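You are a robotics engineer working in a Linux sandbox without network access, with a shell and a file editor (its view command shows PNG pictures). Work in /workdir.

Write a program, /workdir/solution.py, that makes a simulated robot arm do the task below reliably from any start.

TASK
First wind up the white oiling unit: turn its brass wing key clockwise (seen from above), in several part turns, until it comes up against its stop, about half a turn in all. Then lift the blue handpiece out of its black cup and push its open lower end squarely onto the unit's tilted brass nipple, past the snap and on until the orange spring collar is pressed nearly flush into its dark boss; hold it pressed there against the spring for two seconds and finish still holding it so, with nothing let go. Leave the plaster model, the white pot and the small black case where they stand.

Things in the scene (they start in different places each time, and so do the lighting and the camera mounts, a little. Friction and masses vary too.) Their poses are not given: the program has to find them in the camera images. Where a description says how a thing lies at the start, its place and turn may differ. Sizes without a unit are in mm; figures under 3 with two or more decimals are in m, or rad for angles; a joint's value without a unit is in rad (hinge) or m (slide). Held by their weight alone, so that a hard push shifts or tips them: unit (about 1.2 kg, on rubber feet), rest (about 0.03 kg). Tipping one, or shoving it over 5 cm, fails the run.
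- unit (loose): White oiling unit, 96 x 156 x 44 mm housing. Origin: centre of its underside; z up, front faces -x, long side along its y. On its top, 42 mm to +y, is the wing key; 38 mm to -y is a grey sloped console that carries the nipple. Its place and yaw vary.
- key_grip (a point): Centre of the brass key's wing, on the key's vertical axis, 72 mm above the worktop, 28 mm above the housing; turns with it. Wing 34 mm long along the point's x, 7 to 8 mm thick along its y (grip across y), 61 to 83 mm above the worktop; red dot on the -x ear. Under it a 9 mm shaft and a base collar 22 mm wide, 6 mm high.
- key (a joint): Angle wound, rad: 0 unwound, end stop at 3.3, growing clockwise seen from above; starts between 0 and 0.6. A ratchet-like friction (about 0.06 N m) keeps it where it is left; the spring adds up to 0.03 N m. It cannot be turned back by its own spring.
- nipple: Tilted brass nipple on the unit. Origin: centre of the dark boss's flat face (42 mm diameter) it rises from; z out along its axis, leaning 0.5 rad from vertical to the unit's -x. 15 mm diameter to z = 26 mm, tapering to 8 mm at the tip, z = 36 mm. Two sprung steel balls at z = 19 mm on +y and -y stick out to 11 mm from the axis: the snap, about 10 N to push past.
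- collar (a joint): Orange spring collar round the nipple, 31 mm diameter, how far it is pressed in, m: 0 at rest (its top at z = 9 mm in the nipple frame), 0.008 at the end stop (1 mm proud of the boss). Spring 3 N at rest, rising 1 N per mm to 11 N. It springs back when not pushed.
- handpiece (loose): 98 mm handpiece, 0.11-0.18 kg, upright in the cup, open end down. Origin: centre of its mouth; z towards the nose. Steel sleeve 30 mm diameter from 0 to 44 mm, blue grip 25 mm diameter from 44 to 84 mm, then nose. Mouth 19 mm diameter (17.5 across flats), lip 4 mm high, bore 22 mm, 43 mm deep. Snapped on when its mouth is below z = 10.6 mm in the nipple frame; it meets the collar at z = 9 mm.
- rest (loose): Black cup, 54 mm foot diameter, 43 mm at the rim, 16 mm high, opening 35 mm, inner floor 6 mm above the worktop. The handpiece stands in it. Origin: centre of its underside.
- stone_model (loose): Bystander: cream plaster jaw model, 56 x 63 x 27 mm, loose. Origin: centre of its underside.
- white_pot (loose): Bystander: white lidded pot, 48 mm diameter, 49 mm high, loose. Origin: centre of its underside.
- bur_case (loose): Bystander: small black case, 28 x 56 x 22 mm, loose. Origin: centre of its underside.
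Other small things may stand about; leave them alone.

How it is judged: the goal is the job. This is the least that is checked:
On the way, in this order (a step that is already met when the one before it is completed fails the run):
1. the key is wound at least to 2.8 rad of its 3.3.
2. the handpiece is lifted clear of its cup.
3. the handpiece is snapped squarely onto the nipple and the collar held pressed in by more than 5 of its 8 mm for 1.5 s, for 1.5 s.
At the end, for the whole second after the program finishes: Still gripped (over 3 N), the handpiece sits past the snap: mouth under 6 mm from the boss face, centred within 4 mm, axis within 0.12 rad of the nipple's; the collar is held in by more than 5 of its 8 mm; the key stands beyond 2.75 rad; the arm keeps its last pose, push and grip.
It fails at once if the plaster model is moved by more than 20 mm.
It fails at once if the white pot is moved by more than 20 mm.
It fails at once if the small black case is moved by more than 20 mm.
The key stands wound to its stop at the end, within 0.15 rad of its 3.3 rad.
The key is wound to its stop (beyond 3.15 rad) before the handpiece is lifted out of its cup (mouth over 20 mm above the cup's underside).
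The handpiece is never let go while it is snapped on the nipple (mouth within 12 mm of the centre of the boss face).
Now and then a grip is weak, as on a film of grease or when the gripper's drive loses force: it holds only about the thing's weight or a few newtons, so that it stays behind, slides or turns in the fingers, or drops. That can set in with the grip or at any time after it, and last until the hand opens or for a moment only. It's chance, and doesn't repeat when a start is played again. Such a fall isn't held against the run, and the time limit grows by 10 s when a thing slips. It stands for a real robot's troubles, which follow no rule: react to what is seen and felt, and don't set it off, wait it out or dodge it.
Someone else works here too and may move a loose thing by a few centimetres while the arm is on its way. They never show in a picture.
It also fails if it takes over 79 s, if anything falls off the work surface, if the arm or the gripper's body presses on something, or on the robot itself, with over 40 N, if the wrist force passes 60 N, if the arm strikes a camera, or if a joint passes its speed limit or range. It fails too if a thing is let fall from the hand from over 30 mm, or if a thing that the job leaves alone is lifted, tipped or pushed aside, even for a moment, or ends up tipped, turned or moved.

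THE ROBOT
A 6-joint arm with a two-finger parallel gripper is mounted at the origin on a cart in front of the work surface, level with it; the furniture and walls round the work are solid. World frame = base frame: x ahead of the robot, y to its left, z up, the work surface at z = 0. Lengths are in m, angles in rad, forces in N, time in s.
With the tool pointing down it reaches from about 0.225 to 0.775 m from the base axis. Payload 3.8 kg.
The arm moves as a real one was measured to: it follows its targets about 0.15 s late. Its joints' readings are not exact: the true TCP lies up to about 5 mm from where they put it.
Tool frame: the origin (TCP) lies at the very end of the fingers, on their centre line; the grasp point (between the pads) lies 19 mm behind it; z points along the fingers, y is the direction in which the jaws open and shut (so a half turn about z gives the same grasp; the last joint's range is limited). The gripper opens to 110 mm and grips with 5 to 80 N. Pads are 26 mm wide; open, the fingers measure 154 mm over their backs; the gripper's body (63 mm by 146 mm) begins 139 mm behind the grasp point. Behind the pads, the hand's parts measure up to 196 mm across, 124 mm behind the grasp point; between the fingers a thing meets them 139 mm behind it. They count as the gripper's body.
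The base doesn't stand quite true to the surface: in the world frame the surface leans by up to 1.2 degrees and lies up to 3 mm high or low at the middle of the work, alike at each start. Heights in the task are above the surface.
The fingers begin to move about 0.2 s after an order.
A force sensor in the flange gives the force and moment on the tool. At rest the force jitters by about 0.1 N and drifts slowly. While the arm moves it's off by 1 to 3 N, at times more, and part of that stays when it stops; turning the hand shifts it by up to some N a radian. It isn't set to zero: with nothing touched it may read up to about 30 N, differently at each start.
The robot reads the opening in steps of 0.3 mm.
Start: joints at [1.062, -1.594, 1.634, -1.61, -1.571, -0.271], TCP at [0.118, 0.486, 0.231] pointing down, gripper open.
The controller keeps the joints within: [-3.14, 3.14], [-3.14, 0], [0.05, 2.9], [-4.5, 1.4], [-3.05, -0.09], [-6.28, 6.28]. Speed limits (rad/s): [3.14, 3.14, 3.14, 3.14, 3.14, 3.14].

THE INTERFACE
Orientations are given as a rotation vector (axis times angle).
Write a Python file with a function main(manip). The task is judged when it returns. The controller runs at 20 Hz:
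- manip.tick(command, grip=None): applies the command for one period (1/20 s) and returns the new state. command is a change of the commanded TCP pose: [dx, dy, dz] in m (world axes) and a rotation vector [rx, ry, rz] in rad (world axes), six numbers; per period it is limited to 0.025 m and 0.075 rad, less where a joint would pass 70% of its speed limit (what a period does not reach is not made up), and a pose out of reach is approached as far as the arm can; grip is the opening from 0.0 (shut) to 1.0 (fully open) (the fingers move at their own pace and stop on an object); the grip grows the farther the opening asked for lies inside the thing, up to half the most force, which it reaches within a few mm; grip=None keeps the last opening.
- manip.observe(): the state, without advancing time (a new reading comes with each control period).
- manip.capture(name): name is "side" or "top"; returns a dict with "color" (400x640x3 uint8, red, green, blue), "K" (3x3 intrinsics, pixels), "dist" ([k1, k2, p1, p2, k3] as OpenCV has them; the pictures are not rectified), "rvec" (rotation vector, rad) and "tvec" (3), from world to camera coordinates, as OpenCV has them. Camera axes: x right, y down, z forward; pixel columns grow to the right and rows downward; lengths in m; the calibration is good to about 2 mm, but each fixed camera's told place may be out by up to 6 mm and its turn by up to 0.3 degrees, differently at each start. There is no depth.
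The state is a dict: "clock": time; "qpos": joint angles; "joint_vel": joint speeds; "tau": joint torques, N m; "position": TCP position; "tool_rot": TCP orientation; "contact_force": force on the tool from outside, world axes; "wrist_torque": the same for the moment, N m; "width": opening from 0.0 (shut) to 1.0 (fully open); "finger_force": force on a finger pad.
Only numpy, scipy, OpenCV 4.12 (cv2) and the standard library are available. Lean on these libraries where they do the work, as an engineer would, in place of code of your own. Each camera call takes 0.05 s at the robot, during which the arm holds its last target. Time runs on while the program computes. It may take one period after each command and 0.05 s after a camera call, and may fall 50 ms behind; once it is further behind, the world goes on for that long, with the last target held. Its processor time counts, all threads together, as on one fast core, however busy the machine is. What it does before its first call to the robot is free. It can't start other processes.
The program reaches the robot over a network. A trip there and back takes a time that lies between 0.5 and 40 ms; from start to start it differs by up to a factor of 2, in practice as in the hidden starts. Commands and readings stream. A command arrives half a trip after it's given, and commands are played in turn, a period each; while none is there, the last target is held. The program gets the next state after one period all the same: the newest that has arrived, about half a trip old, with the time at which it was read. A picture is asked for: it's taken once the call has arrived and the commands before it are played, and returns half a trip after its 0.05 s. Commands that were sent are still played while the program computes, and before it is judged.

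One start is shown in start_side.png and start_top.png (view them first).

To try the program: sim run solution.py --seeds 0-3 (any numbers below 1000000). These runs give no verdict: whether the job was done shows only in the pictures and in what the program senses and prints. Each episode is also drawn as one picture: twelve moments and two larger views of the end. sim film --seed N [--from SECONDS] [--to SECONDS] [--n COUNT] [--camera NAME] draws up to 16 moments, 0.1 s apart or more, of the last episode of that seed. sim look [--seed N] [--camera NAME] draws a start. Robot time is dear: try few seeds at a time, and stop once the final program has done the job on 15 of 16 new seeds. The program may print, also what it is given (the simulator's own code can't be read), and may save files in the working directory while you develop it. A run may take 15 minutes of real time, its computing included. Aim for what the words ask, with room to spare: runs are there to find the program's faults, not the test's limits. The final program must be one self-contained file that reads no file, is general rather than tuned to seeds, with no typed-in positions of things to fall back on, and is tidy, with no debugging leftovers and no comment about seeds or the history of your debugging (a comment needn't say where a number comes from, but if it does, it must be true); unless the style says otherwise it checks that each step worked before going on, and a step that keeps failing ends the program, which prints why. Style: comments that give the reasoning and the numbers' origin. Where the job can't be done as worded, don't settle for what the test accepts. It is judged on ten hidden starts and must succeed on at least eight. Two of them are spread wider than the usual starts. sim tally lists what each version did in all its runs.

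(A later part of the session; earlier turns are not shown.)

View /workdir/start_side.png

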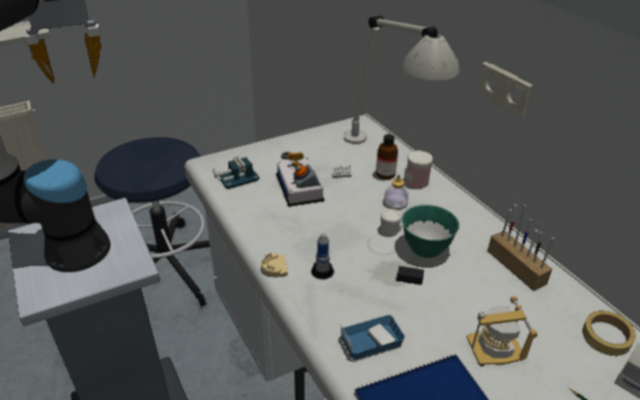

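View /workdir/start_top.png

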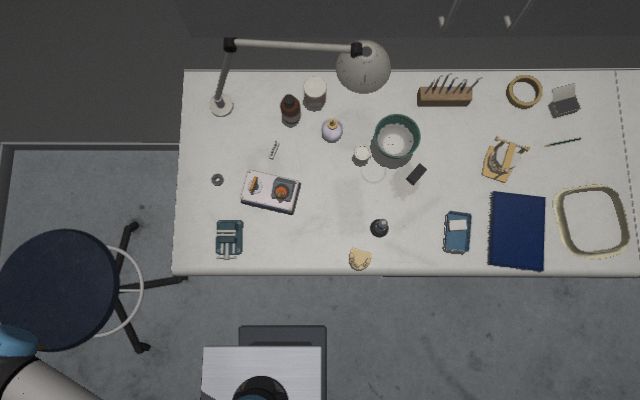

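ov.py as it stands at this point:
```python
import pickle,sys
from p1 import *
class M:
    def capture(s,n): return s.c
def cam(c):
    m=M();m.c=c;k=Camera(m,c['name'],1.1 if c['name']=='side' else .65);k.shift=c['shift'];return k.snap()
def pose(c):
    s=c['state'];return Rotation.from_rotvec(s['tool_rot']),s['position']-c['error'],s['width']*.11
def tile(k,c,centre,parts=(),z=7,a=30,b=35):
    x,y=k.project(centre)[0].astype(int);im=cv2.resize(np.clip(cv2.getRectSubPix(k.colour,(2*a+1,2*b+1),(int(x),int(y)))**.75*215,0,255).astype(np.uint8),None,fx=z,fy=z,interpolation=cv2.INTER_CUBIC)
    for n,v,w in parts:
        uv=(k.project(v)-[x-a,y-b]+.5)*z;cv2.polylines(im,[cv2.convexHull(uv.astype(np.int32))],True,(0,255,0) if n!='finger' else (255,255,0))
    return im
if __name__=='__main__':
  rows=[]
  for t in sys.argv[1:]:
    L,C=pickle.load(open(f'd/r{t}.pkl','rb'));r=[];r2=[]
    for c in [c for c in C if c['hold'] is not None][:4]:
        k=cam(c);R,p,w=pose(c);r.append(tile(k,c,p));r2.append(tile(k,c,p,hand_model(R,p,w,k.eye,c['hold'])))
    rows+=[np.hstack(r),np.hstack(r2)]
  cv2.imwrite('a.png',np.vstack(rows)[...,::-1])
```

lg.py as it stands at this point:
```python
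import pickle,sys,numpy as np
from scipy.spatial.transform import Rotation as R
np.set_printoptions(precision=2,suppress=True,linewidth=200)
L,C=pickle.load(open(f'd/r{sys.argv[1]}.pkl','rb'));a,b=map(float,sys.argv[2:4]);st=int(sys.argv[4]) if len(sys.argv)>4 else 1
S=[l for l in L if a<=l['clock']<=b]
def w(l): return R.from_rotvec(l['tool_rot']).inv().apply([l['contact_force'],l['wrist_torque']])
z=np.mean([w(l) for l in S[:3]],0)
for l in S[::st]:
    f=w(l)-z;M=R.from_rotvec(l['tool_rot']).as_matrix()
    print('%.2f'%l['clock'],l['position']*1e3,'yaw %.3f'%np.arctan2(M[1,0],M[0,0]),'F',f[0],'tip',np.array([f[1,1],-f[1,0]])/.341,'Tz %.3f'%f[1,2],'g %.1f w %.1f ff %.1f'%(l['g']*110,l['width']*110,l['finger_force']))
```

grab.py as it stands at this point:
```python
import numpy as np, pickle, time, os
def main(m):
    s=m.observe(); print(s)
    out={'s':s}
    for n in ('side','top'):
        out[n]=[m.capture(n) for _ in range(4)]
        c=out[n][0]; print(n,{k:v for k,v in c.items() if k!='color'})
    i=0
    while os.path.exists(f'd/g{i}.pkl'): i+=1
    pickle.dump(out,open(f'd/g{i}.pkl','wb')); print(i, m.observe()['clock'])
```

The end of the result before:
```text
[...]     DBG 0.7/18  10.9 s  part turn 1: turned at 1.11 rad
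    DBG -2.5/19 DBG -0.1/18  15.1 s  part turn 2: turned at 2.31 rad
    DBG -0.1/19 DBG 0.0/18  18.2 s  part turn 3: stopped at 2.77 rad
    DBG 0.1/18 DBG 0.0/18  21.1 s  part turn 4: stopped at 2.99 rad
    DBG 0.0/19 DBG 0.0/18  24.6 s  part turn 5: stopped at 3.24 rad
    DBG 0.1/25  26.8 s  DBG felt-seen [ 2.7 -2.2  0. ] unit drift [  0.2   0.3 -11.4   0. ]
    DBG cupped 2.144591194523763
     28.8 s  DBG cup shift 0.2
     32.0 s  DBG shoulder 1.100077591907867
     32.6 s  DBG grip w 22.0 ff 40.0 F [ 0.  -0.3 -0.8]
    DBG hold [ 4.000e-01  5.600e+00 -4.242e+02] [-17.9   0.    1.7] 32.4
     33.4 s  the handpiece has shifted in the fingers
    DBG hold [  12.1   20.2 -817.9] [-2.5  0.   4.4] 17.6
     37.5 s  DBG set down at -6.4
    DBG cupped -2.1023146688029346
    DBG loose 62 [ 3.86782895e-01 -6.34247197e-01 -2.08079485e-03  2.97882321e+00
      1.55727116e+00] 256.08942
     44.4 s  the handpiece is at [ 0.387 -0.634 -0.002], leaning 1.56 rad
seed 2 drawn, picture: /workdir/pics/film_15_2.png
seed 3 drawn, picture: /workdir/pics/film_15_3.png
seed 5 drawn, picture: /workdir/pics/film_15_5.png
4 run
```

```bash
cd /workdir; cat > t3.py <<'E'
from ov import *
r=[]
for t in sys.argv[1:]:
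    L,C=pickle.load(open(f'd/r{t}.pkl','rb'))
    for c in [c for c in C if c['hold'] is not None][:1]:
        k=cam(c);R,p,w=pose(c);r+=[tile(k,c,p),tile(k,c,p,hand_model(R,p,w,k.eye,c['hold']))]
cv2.imwrite('a.png',np.hstack(r)[...,::-1])
E
python3 t3.py 01541 28165; sim look --seed 4 --camera side;  sim film --seed 5 --from 31 --to 46.6 --n 16
```

View /workdir/a.png

View /workdir/pics/film_15_5.png

```text
picture: /workdir/pics/look_2.png
picture: /workdir/pics/part_0_5.png
```

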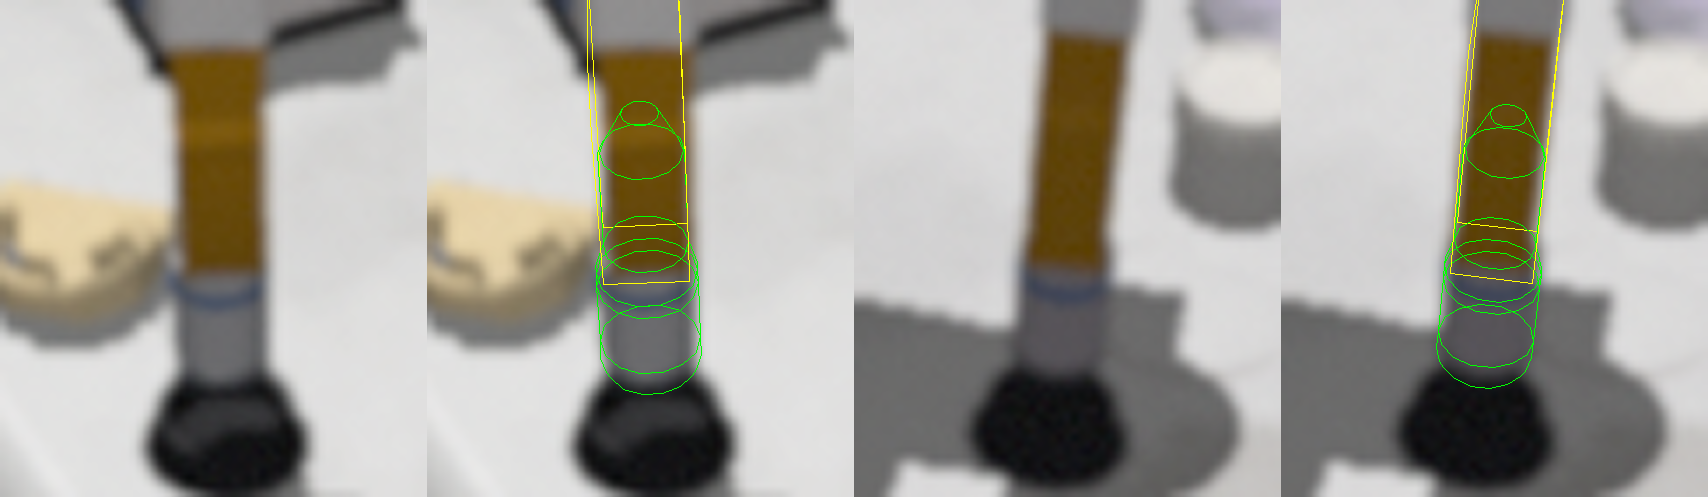

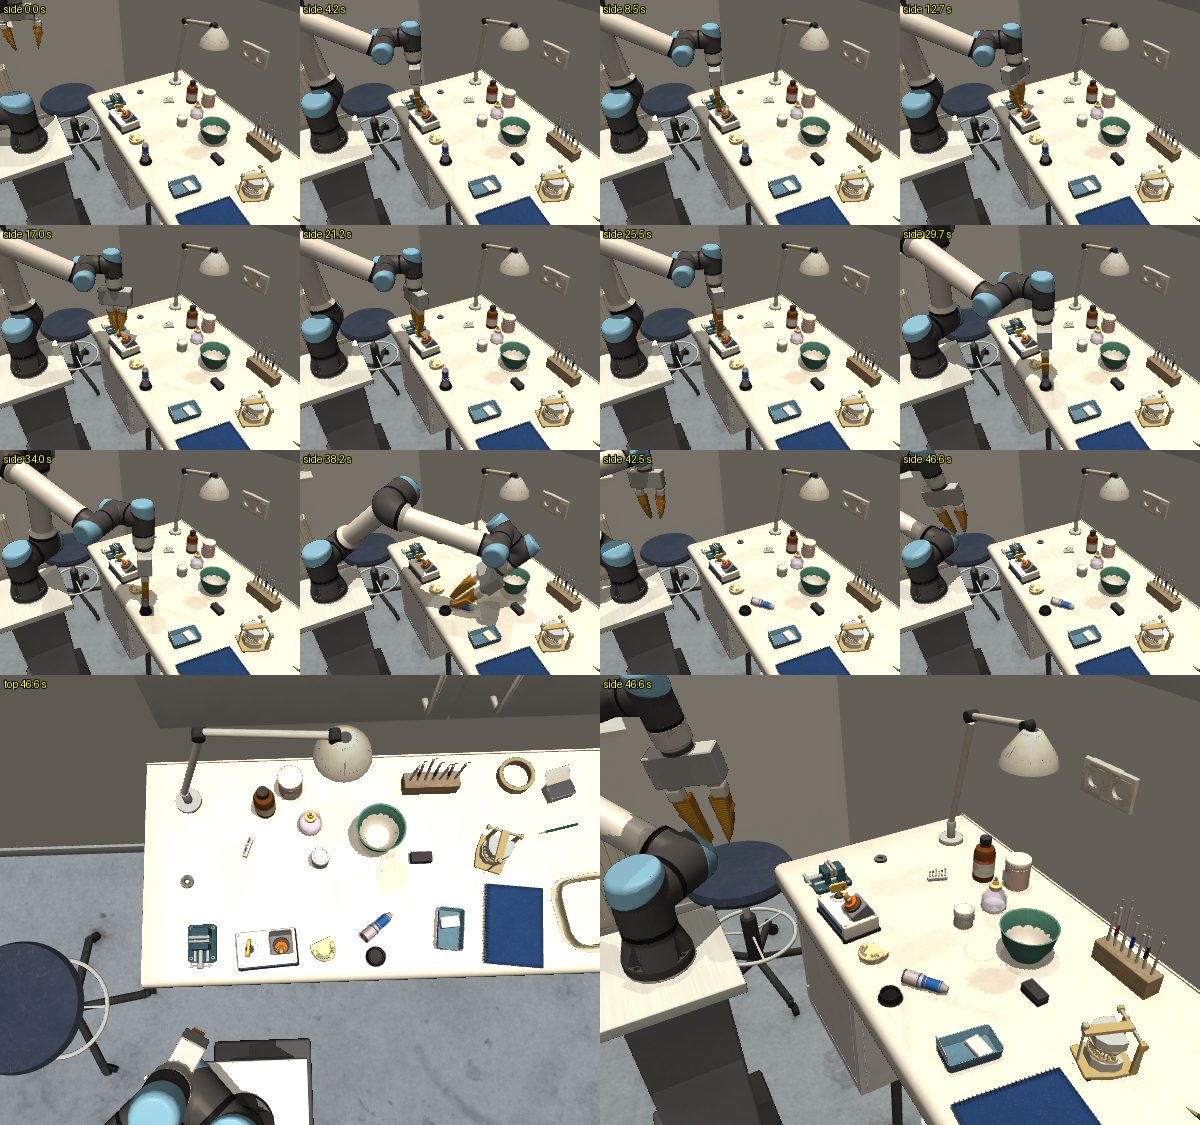

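View /workdir/pics/look_2.png

```bash
cd /workdir; python3 lg.py 28165 15.5 20.8 3; python3 lg.py 01541 26 29 2
```

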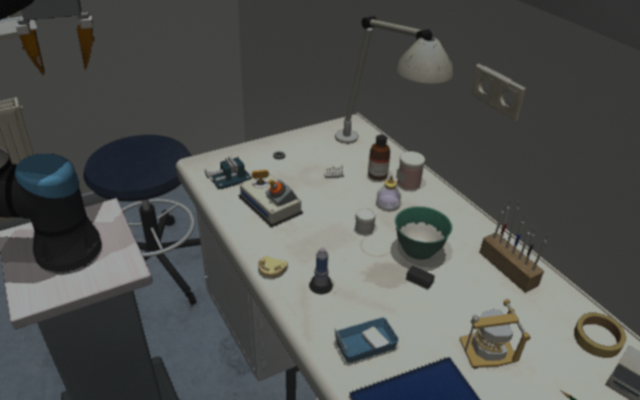

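```text
15.54 [591.35  37.28  69.42] yaw -2.196 F [-0.12 -0.08  0.04] tip [-0.13 -0.04] Tz -0.023 g 20.0 w 5.5 ff 17.2
15.69 [591.32  37.27  69.4 ] yaw -2.196 F [ 0.09  0.14 -0.06] tip [0.24 0.06] Tz 0.063 g 20.0 w 15.9 ff 0.0
15.84 [591.33  37.22  69.42] yaw -2.196 F [0.1  0.01 0.03] tip [0.24 0.06] Tz 0.054 g 20.0 w 19.7 ff 0.0
15.99 [591.3   37.25  69.42] yaw -2.192 F [0.17 0.   0.07] tip [0.24 0.06] Tz 0.044 g 12.6 w 20.1 ff 0.0
16.14 [591.27  37.21  69.36] yaw -2.190 F [ 0.46  0.23 -0.07] tip [0.26 0.1 ] Tz 0.059 g 12.6 w 17.5 ff 0.0
16.29 [591.3   37.23  69.41] yaw -2.190 F [ 0.28  0.12 -0.04] tip [0.24 0.08] Tz 0.059 g 12.6 w 12.9 ff 0.0
16.44 [591.28  37.25  69.4 ] yaw -2.190 F [0.02 0.13 0.04] tip [0.25 0.06] Tz 0.059 g 11.2 w 12.6 ff 0.0
16.59 [591.31  37.24  69.39] yaw -2.190 F [ 0.3   0.22 -0.13] tip [0.24 0.05] Tz 0.049 g 9.1 w 12.3 ff 0.0
16.74 [591.28  37.21  69.38] yaw -2.190 F [ 0.26  0.   -0.13] tip [0.23 0.08] Tz 0.044 g 7.5 w 10.4 ff 0.0
16.89 [591.3   37.23  69.39] yaw -2.190 F [0.4  0.37 0.09] tip [0.25 0.1 ] Tz 0.049 g 7.5 w 8.4 ff 0.0
17.04 [591.29  37.25  69.39] yaw -2.190 F [ 0.29  0.22 -0.18] tip [0.29 0.07] Tz 0.058 g 5.0 w 7.4 ff 0.0
17.19 [591.31  37.21  69.41] yaw -2.190 F [ 0.11 -0.13 -0.24] tip [ 0.25 -0.12] Tz 0.001 g 5.0 w 6.5 ff 4.6
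17.34 [591.31  37.23  69.42] yaw -2.190 F [ 0.07  0.08 -0.14] tip [ 0.28 -0.  ] Tz 0.016 g 5.0 w 5.5 ff 16.1
17.49 [591.31  37.23  69.41] yaw -2.190 F [ 0.02  0.04 -0.16] tip [ 0.24 -0.04] Tz 0.020 g 5.0 w 5.5 ff 16.4
17.64 [591.32  37.21  69.41] yaw -2.202 F [-0.08  0.02 -0.03] tip [ 0.26 -0.03] Tz -0.036 g 5.0 w 5.5 ff 16.9
17.79 [591.32  37.23  69.43] yaw -2.264 F [-0.57  0.36 -0.14] tip [ 0.23 -0.  ] Tz -0.033 g 5.0 w 5.5 ff 17.0
17.94 [591.31  37.22  69.42] yaw -2.379 F [-0.33  0.34  0.07] tip [ 0.22 -0.03] Tz -0.027 g 5.0 w 5.5 ff 17.2
18.09 [591.3   37.24  69.42] yaw -2.510 F [-0.66  0.87 -0.46] tip [0.17 0.03] Tz -0.020 g 5.0 w 5.5 ff 17.3
18.24 [591.3   37.22  69.41] yaw -2.645 F [-1.5   0.18  0.07] tip [ 0.15 -0.02] Tz -0.038 g 5.0 w 5.5 ff 17.3
18.39 [591.29  37.25  69.39] yaw -2.780 F [-0.63  0.3  -0.07] tip [0.17 0.02] Tz -0.049 g 5.0 w 5.5 ff 17.4
18.54 [591.33  37.24  69.43] yaw -2.915 F [-1.69  1.21 -0.14] tip [0.11 0.04] Tz -0.034 g 5.0 w 5.5 ff 17.4
18.69 [591.3   37.25  69.42] yaw -3.050 F [-1.2   1.36  0.36] tip [0.11 0.08] Tz -0.038 g 5.0 w 5.5 ff 17.4
18.84 [591.32  37.27  69.46] yaw 3.113 F [-1.28  1.47 -0.07] tip [0.09 0.09] Tz -0.024 g 5.0 w 5.5 ff 17.5
18.99 [591.34  37.26  69.43] yaw 3.028 F [-1.92  1.42  0.22] tip [0.08 0.1 ] Tz -0.029 g 5.0 w 5.5 ff 17.5
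19.14 [591.31  37.26  69.44] yaw 2.975 F [-1.83  1.3   0.54] tip [0.09 0.07] Tz -0.030 g 5.0 w 5.5 ff 17.5
19.29 [591.31  37.28  69.42] yaw 2.939 F [-2.06  1.21 -0.06] tip [0.1  0.09] Tz -0.023 g 5.0 w 5.5 ff 17.5
19.44 [591.31  37.25  69.43] yaw 2.908 F [-1.92  1.51 -0.24] tip [0.07 0.06] Tz -0.022 g 5.0 w 5.5 ff 17.5
19.59 [591.3   37.26  69.41] yaw 2.878 F [-2.26  1.44  0.  ] tip [0.08 0.08] Tz -0.025 g 5.0 w 5.5 ff 17.5
19.74 [591.31  37.25  69.4 ] yaw 2.848 F [-2.27  1.96 -0.28] tip [0.05 0.11] Tz -0.028 g 5.0 w 5.5 ff 17.5
19.89 [591.32  37.27  69.42] yaw 2.818 F [-2.45  1.9  -0.26] tip [0.08 0.12] Tz -0.011 g 5.0 w 5.5 ff 17.5
20.04 [591.31  37.24  69.41] yaw 2.788 F [-1.73  1.66  0.02] tip [0.09 0.1 ] Tz -0.029 g 5.0 w 5.5 ff 17.5
20.19 [591.29  37.27  69.41] yaw 2.758 F [-2.09  1.6  -0.16] tip [0.1  0.12] Tz -0.033 g 5.0 w 5.5 ff 17.5
20.34 [591.32  37.24  69.41] yaw 2.728 F [-1.57  1.82 -0.02] tip [0.09 0.13] Tz -0.024 g 5.0 w 5.5 ff 17.5
20.49 [591.31  37.27  69.42] yaw 2.698 F [-2.35  1.94  0.03] tip [0.08 0.15] Tz -0.032 g 5.0 w 5.5 ff 17.5
20.64 [591.32  37.27  69.41] yaw 2.668 F [-2.18  2.09  0.05] tip [0.01 0.06] Tz -0.257 g 5.0 w 5.5 ff 23.1
20.79 [591.3   37.27  69.41] yaw 2.670 F [-2.25  1.71  0.34] tip [0.05 0.02] Tz -0.194 g 5.0 w 5.5 ff 21.3
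26.02 [ 413.55 -327.91   53.45] yaw 2.677 F [ 0.01  0.1  -0.01] tip [-0.01 -0.03] Tz 0.002 g 26.5 w 26.5 ff 0.2
26.12 [ 413.56 -327.93   53.35] yaw 2.676 F [-0.01  0.01  0.08] tip [-0.01  0.12] Tz -0.002 g 26.5 w 26.5 ff 0.1
26.23 [ 413.55 -327.95   52.94] yaw 2.676 F [ 0.24 -0.06 -0.36] tip [0.01 0.03] Tz 0.007 g 26.5 w 26.5 ff 0.2
26.32 [ 413.55 -327.93   52.38] yaw 2.676 F [ 0.55 -0.16 -0.13] tip [-0.04  0.04] Tz -0.016 g 26.5 w 26.5 ff 0.2
26.43 [ 413.55 -327.94   51.81] yaw 2.676 F [ 0.37 -0.18 -0.08] tip [0.01 0.02] Tz -0.003 g 26.5 w 26.5 ff 0.2
26.52 [ 413.56 -327.93   51.2 ] yaw 2.676 F [ 0.1  -0.25 -0.07] tip [-0.    0.02] Tz -0.005 g 26.5 w 26.5 ff 0.2
26.62 [ 413.57 -327.89   50.61] yaw 2.676 F [ 0.03 -0.54 -0.31] tip [-0.03  0.01] Tz 0.000 g 26.5 w 26.5 ff 0.2
26.73 [ 413.61 -327.9    50.04] yaw 2.676 F [ 0.4  -0.82 -0.13] tip [-0.    0.02] Tz -0.005 g 26.5 w 26.5 ff 0.2
26.82 [ 413.61 -327.91   49.41] yaw 2.676 F [ 0.26 -0.46 -0.72] tip [-0.    0.03] Tz 0.012 g 26.5 w 26.5 ff 0.2
26.93 [ 413.62 -327.97   48.84] yaw 2.676 F [ 0.47 -0.51 -1.44] tip [ 0.06 -0.16] Tz 0.007 g 26.5 w 26.5 ff 0.6
27.02 [ 413.69 -328.03   48.35] yaw 2.676 F [ 0.48 -0.32 -2.77] tip [ 0.35 -0.06] Tz -0.002 g 26.5 w 26.5 ff 1.5
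27.12 [ 413.66 -328.02   48.29] yaw 2.676 F [ 0.69 -0.07 -2.09] tip [0.47 0.06] Tz 0.003 g 17.0 w 26.5 ff 1.5
27.23 [ 413.66 -328.02   48.93] yaw 2.676 F [-0.16  0.12  0.01] tip [0.19 0.12] Tz 0.007 g 17.0 w 26.5 ff 0.4
27.32 [ 413.65 -328.01   49.18] yaw 2.676 F [ 0.46 -1.03 -0.47] tip [ 0.07 -0.63] Tz -0.004 g 17.0 w 24.9 ff 0.5
27.43 [ 413.64 -327.97   49.23] yaw 2.676 F [0.22 0.09 1.12] tip [-0.07  0.3 ] Tz -0.001 g 17.0 w 22.0 ff 40.0
27.52 [ 413.61 -327.92   49.2 ] yaw 2.676 F [ 0.03 -0.22  1.21] tip [-0.08  0.27] Tz -0.002 g 17.0 w 22.0 ff 40.0
27.62 [ 413.63 -327.91   49.2 ] yaw 2.677 F [ 0.12 -0.01  1.1 ] tip [-0.08  0.3 ] Tz -0.014 g 17.0 w 22.0 ff 40.0
27.73 [ 413.63 -327.94   49.28] yaw 2.676 F [0.35 0.05 1.34] tip [-0.03  0.36] Tz -0.000 g 17.0 w 22.0 ff 40.0
27.82 [ 413.5  -327.76   50.64] yaw 2.677 F [ 0.44 -0.09  2.45] tip [-0.04  0.34] Tz 0.003 g 17.0 w 22.0 ff 40.0
27.93 [ 413.35 -327.8    55.97] yaw 2.676 F [0.38 0.59 2.79] tip [-0.07  0.36] Tz 0.004 g 17.0 w 22.0 ff 40.0
28.02 [ 413.3  -327.92   64.31] yaw 2.676 F [0.2  0.64 1.85] tip [-0.04  0.33] Tz -0.002 g 17.0 w 22.0 ff 40.0
28.12 [ 413.24 -328.12   72.53] yaw 2.676 F [0.3  0.31 0.96] tip [-0.04  0.33] Tz -0.002 g 17.0 w 22.0 ff 40.0
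28.23 [ 413.16 -328.16   77.22] yaw 2.677 F [-0.18  0.28  0.84] tip [-0.05  0.3 ] Tz -0.003 g 17.0 w 22.0 ff 40.0
28.32 [ 413.05 -328.05   78.65] yaw 2.676 F [0.18 0.08 1.49] tip [0.   0.34] Tz -0.006 g 17.0 w 22.0 ff 40.0
28.62 [ 413.02 -328.01   79.18] yaw 2.677 F [-0.18  0.35  1.77] tip [-0.03  0.38] Tz 0.001 g 17.0 w 22.0 ff 40.0
28.72 [ 412.91 -327.9    79.77] yaw 2.676 F [-0.71  0.23  2.89] tip [-0.05  0.31] Tz 0.007 g 17.0 w 22.0 ff 40.0
28.82 [ 412.69 -327.79   85.4 ] yaw 2.676 F [-0.03  0.94  3.02] tip [-0.01  0.32] Tz 0.008 g 17.0 w 22.0 ff 40.0
28.92 [ 412.5  -327.98   98.92] yaw 2.677 F [0.46 0.67 3.36] tip [0.01 0.32] Tz 0.006 g 17.0 w 22.0 ff 40.0
```

```bash
cd /workdir; cat > grab.py <<'E'
import pickle
def main(m):
    out={n:m.capture(n) for n in ('side','top')}
    tag='%05d'%(abs(m.observe()['contact_force'][0])*1e4%1e5);pickle.dump(out,open(f'd/s{tag}.pkl','wb'));print(tag)
E
sim run grab.py --seeds 4-23 | grep -E "^seed.*ran|^    [0-9]" | paste - - | awk '{print $2,$NF}' | tr '\n' ' '
cat > t4.py <<'E'
from ov import *
import glob
rows=[]
for f in sorted(glob.glob('d/s*.pkl')):
    g=pickle.load(open(f,'rb'))
    a=np.hstack([g['top']['color'][140:290,200:480],g['side']['color'][150:310,190:400][:150]]).copy();cv2.putText(a,f[3:8],(0,14),0,.5,(255,0,0));rows.append(a)
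cv2.imwrite('a.png',np.vstack([np.hstack(rows[i:i+4]) for i in range(0,20,4)])[...,::-1])
E
python3 t4.py
```

View /workdir/a.png

```text
4: 71606 5: 10336 6: 29223 7: 16005 8: 01611 9: 29654 10: 21520 11: 49092 12: 27207 13: 15000 14: 37348 15: 11078 16: 36002 17: 77163 18: 32739 19: 25743 20: 67897 21: 39769 22: 26143 23: 81607
```

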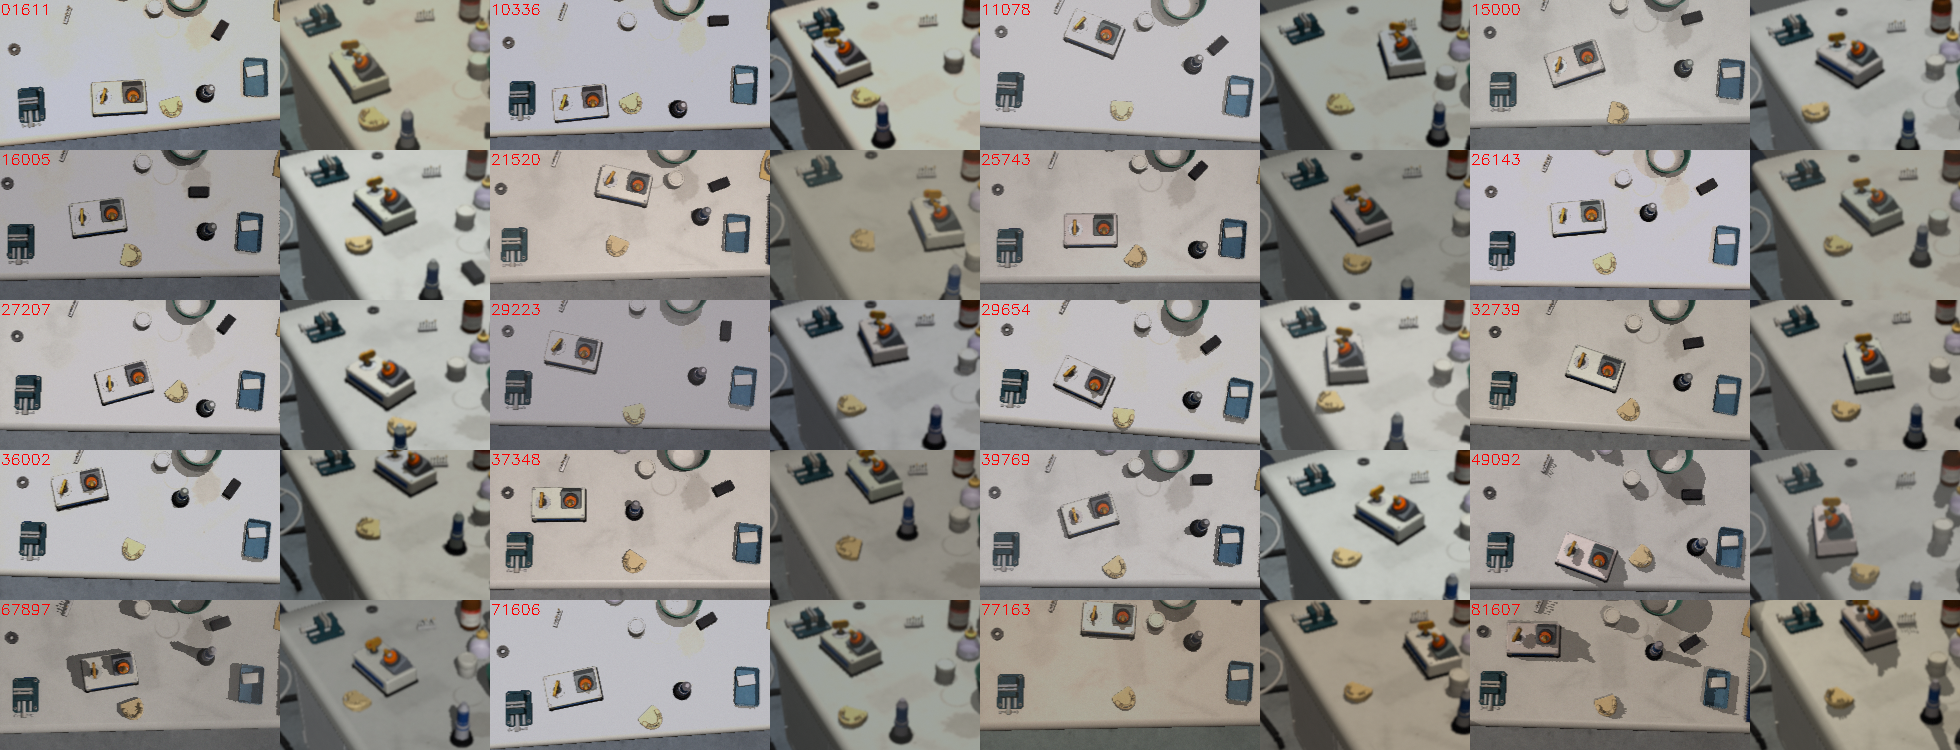

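```bash
cd /workdir; cat > t5.py <<'E'
from ov import *
import glob,p1
np.set_printoptions(precision=2,suppress=True,linewidth=200)
ims=[]
for f in sorted(glob.glob('d/s*.pkl')):
    g=pickle.load(open(f,'rb'));k={n:cam(dict(g[n],name=n,shift=np.zeros(3))) for n in g};top,side=k['top'],k['side']
    u=find_unit(top);s=find_unit(side,u[3],u)
    # cup from the top picture
    d=cv2.blur(top.colour.max(2),(13,13));best=[]
    G=[np.array([x,y]) for x in np.arange(.37,.66,.008) for y in np.arange(-.48,-.18,.008)]
    G=sorted(G,key=lambda xy:d[tuple(top.project(on_top(xy,.02))[0].astype(int)[::-1])])[:60]
    xy=max(G,key=lambda xy:likeness(top,cupped_model(xy)));xy=fit([Match(top,cupped_model,cupped_model(xy))],xy,[MM,MM])
    x2=xy+s[:2]-u[:2];x2=fit([Match(side,cupped_model,cupped_model(x2))],x2,[MM,MM])
    px=lambda c,p:cv2.getRectSubPix(c.colour,(3,3),tuple(c.project(p)[0])).mean((0,1))
    fr=np.array([-.3,-.95,0])
    def red(c,q):
        a=cv2.getRectSubPix(c.colour,(15,15),tuple(c.project(unit_point(q,BOSS))[0])).reshape(-1,3);return a[np.argsort(a[:,1]/a[:,0])[:25]].mean(0)
    print(f[3:8],u,((s-u)*1e3)[:3].round(),((x2-xy)*1e3).round(),'grip',px(side,on_top(x2,.07)+fr*.012),'sl',px(side,on_top(x2,.027)+fr*.015),'cup',px(side,on_top(x2,.008)+fr*.024),'col',red(side,s),red(top,u),np.percentile(side.colour,.3).round(2))
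    ims.append(np.vstack([tile(side,0,on_top(x2,.05),z=3),tile(side,0,on_top(s,.05),z=3)]))
cv2.imwrite('a.png',np.vstack([np.hstack(ims[:10]),np.hstack(ims[10:])])[...,::-1])
E
export OMP_NUM_THREADS=1 OPENBLAS_NUM_THREADS=1; python3 t5.py
```

View /workdir/a.png

```text
01611 [ 0.44 -0.15 -0.03  0.32] [ -1. -10. -10.] [ 1. -9.] grip [0.23 0.27 0.36] sl [0.45 0.43 0.46] cup [0.23 0.22 0.22] col [0.8  0.4  0.17] [0.83 0.43 0.13] 0.1
10336 [ 0.42 -0.07  0.07  0.42] [-1.  3.  3.] [-0. -0.] grip [0.04 0.12 0.27] sl [0.3  0.27 0.29] cup [0.05 0.04 0.05] col [0.67 0.24 0.01] [0.86 0.39 0.11] 0.04
Traceback (most recent call last):
  File "/workdir/t5.py", line 7, in <module>
    u=find_unit(top);s=find_unit(side,u[3],u)
  File "/workdir/p1.py", line 411, in find_unit
    raise Failure(f"the {camera.name} camera doesn't see the unit")
p1.Failure: the top camera doesn't see the unit
```

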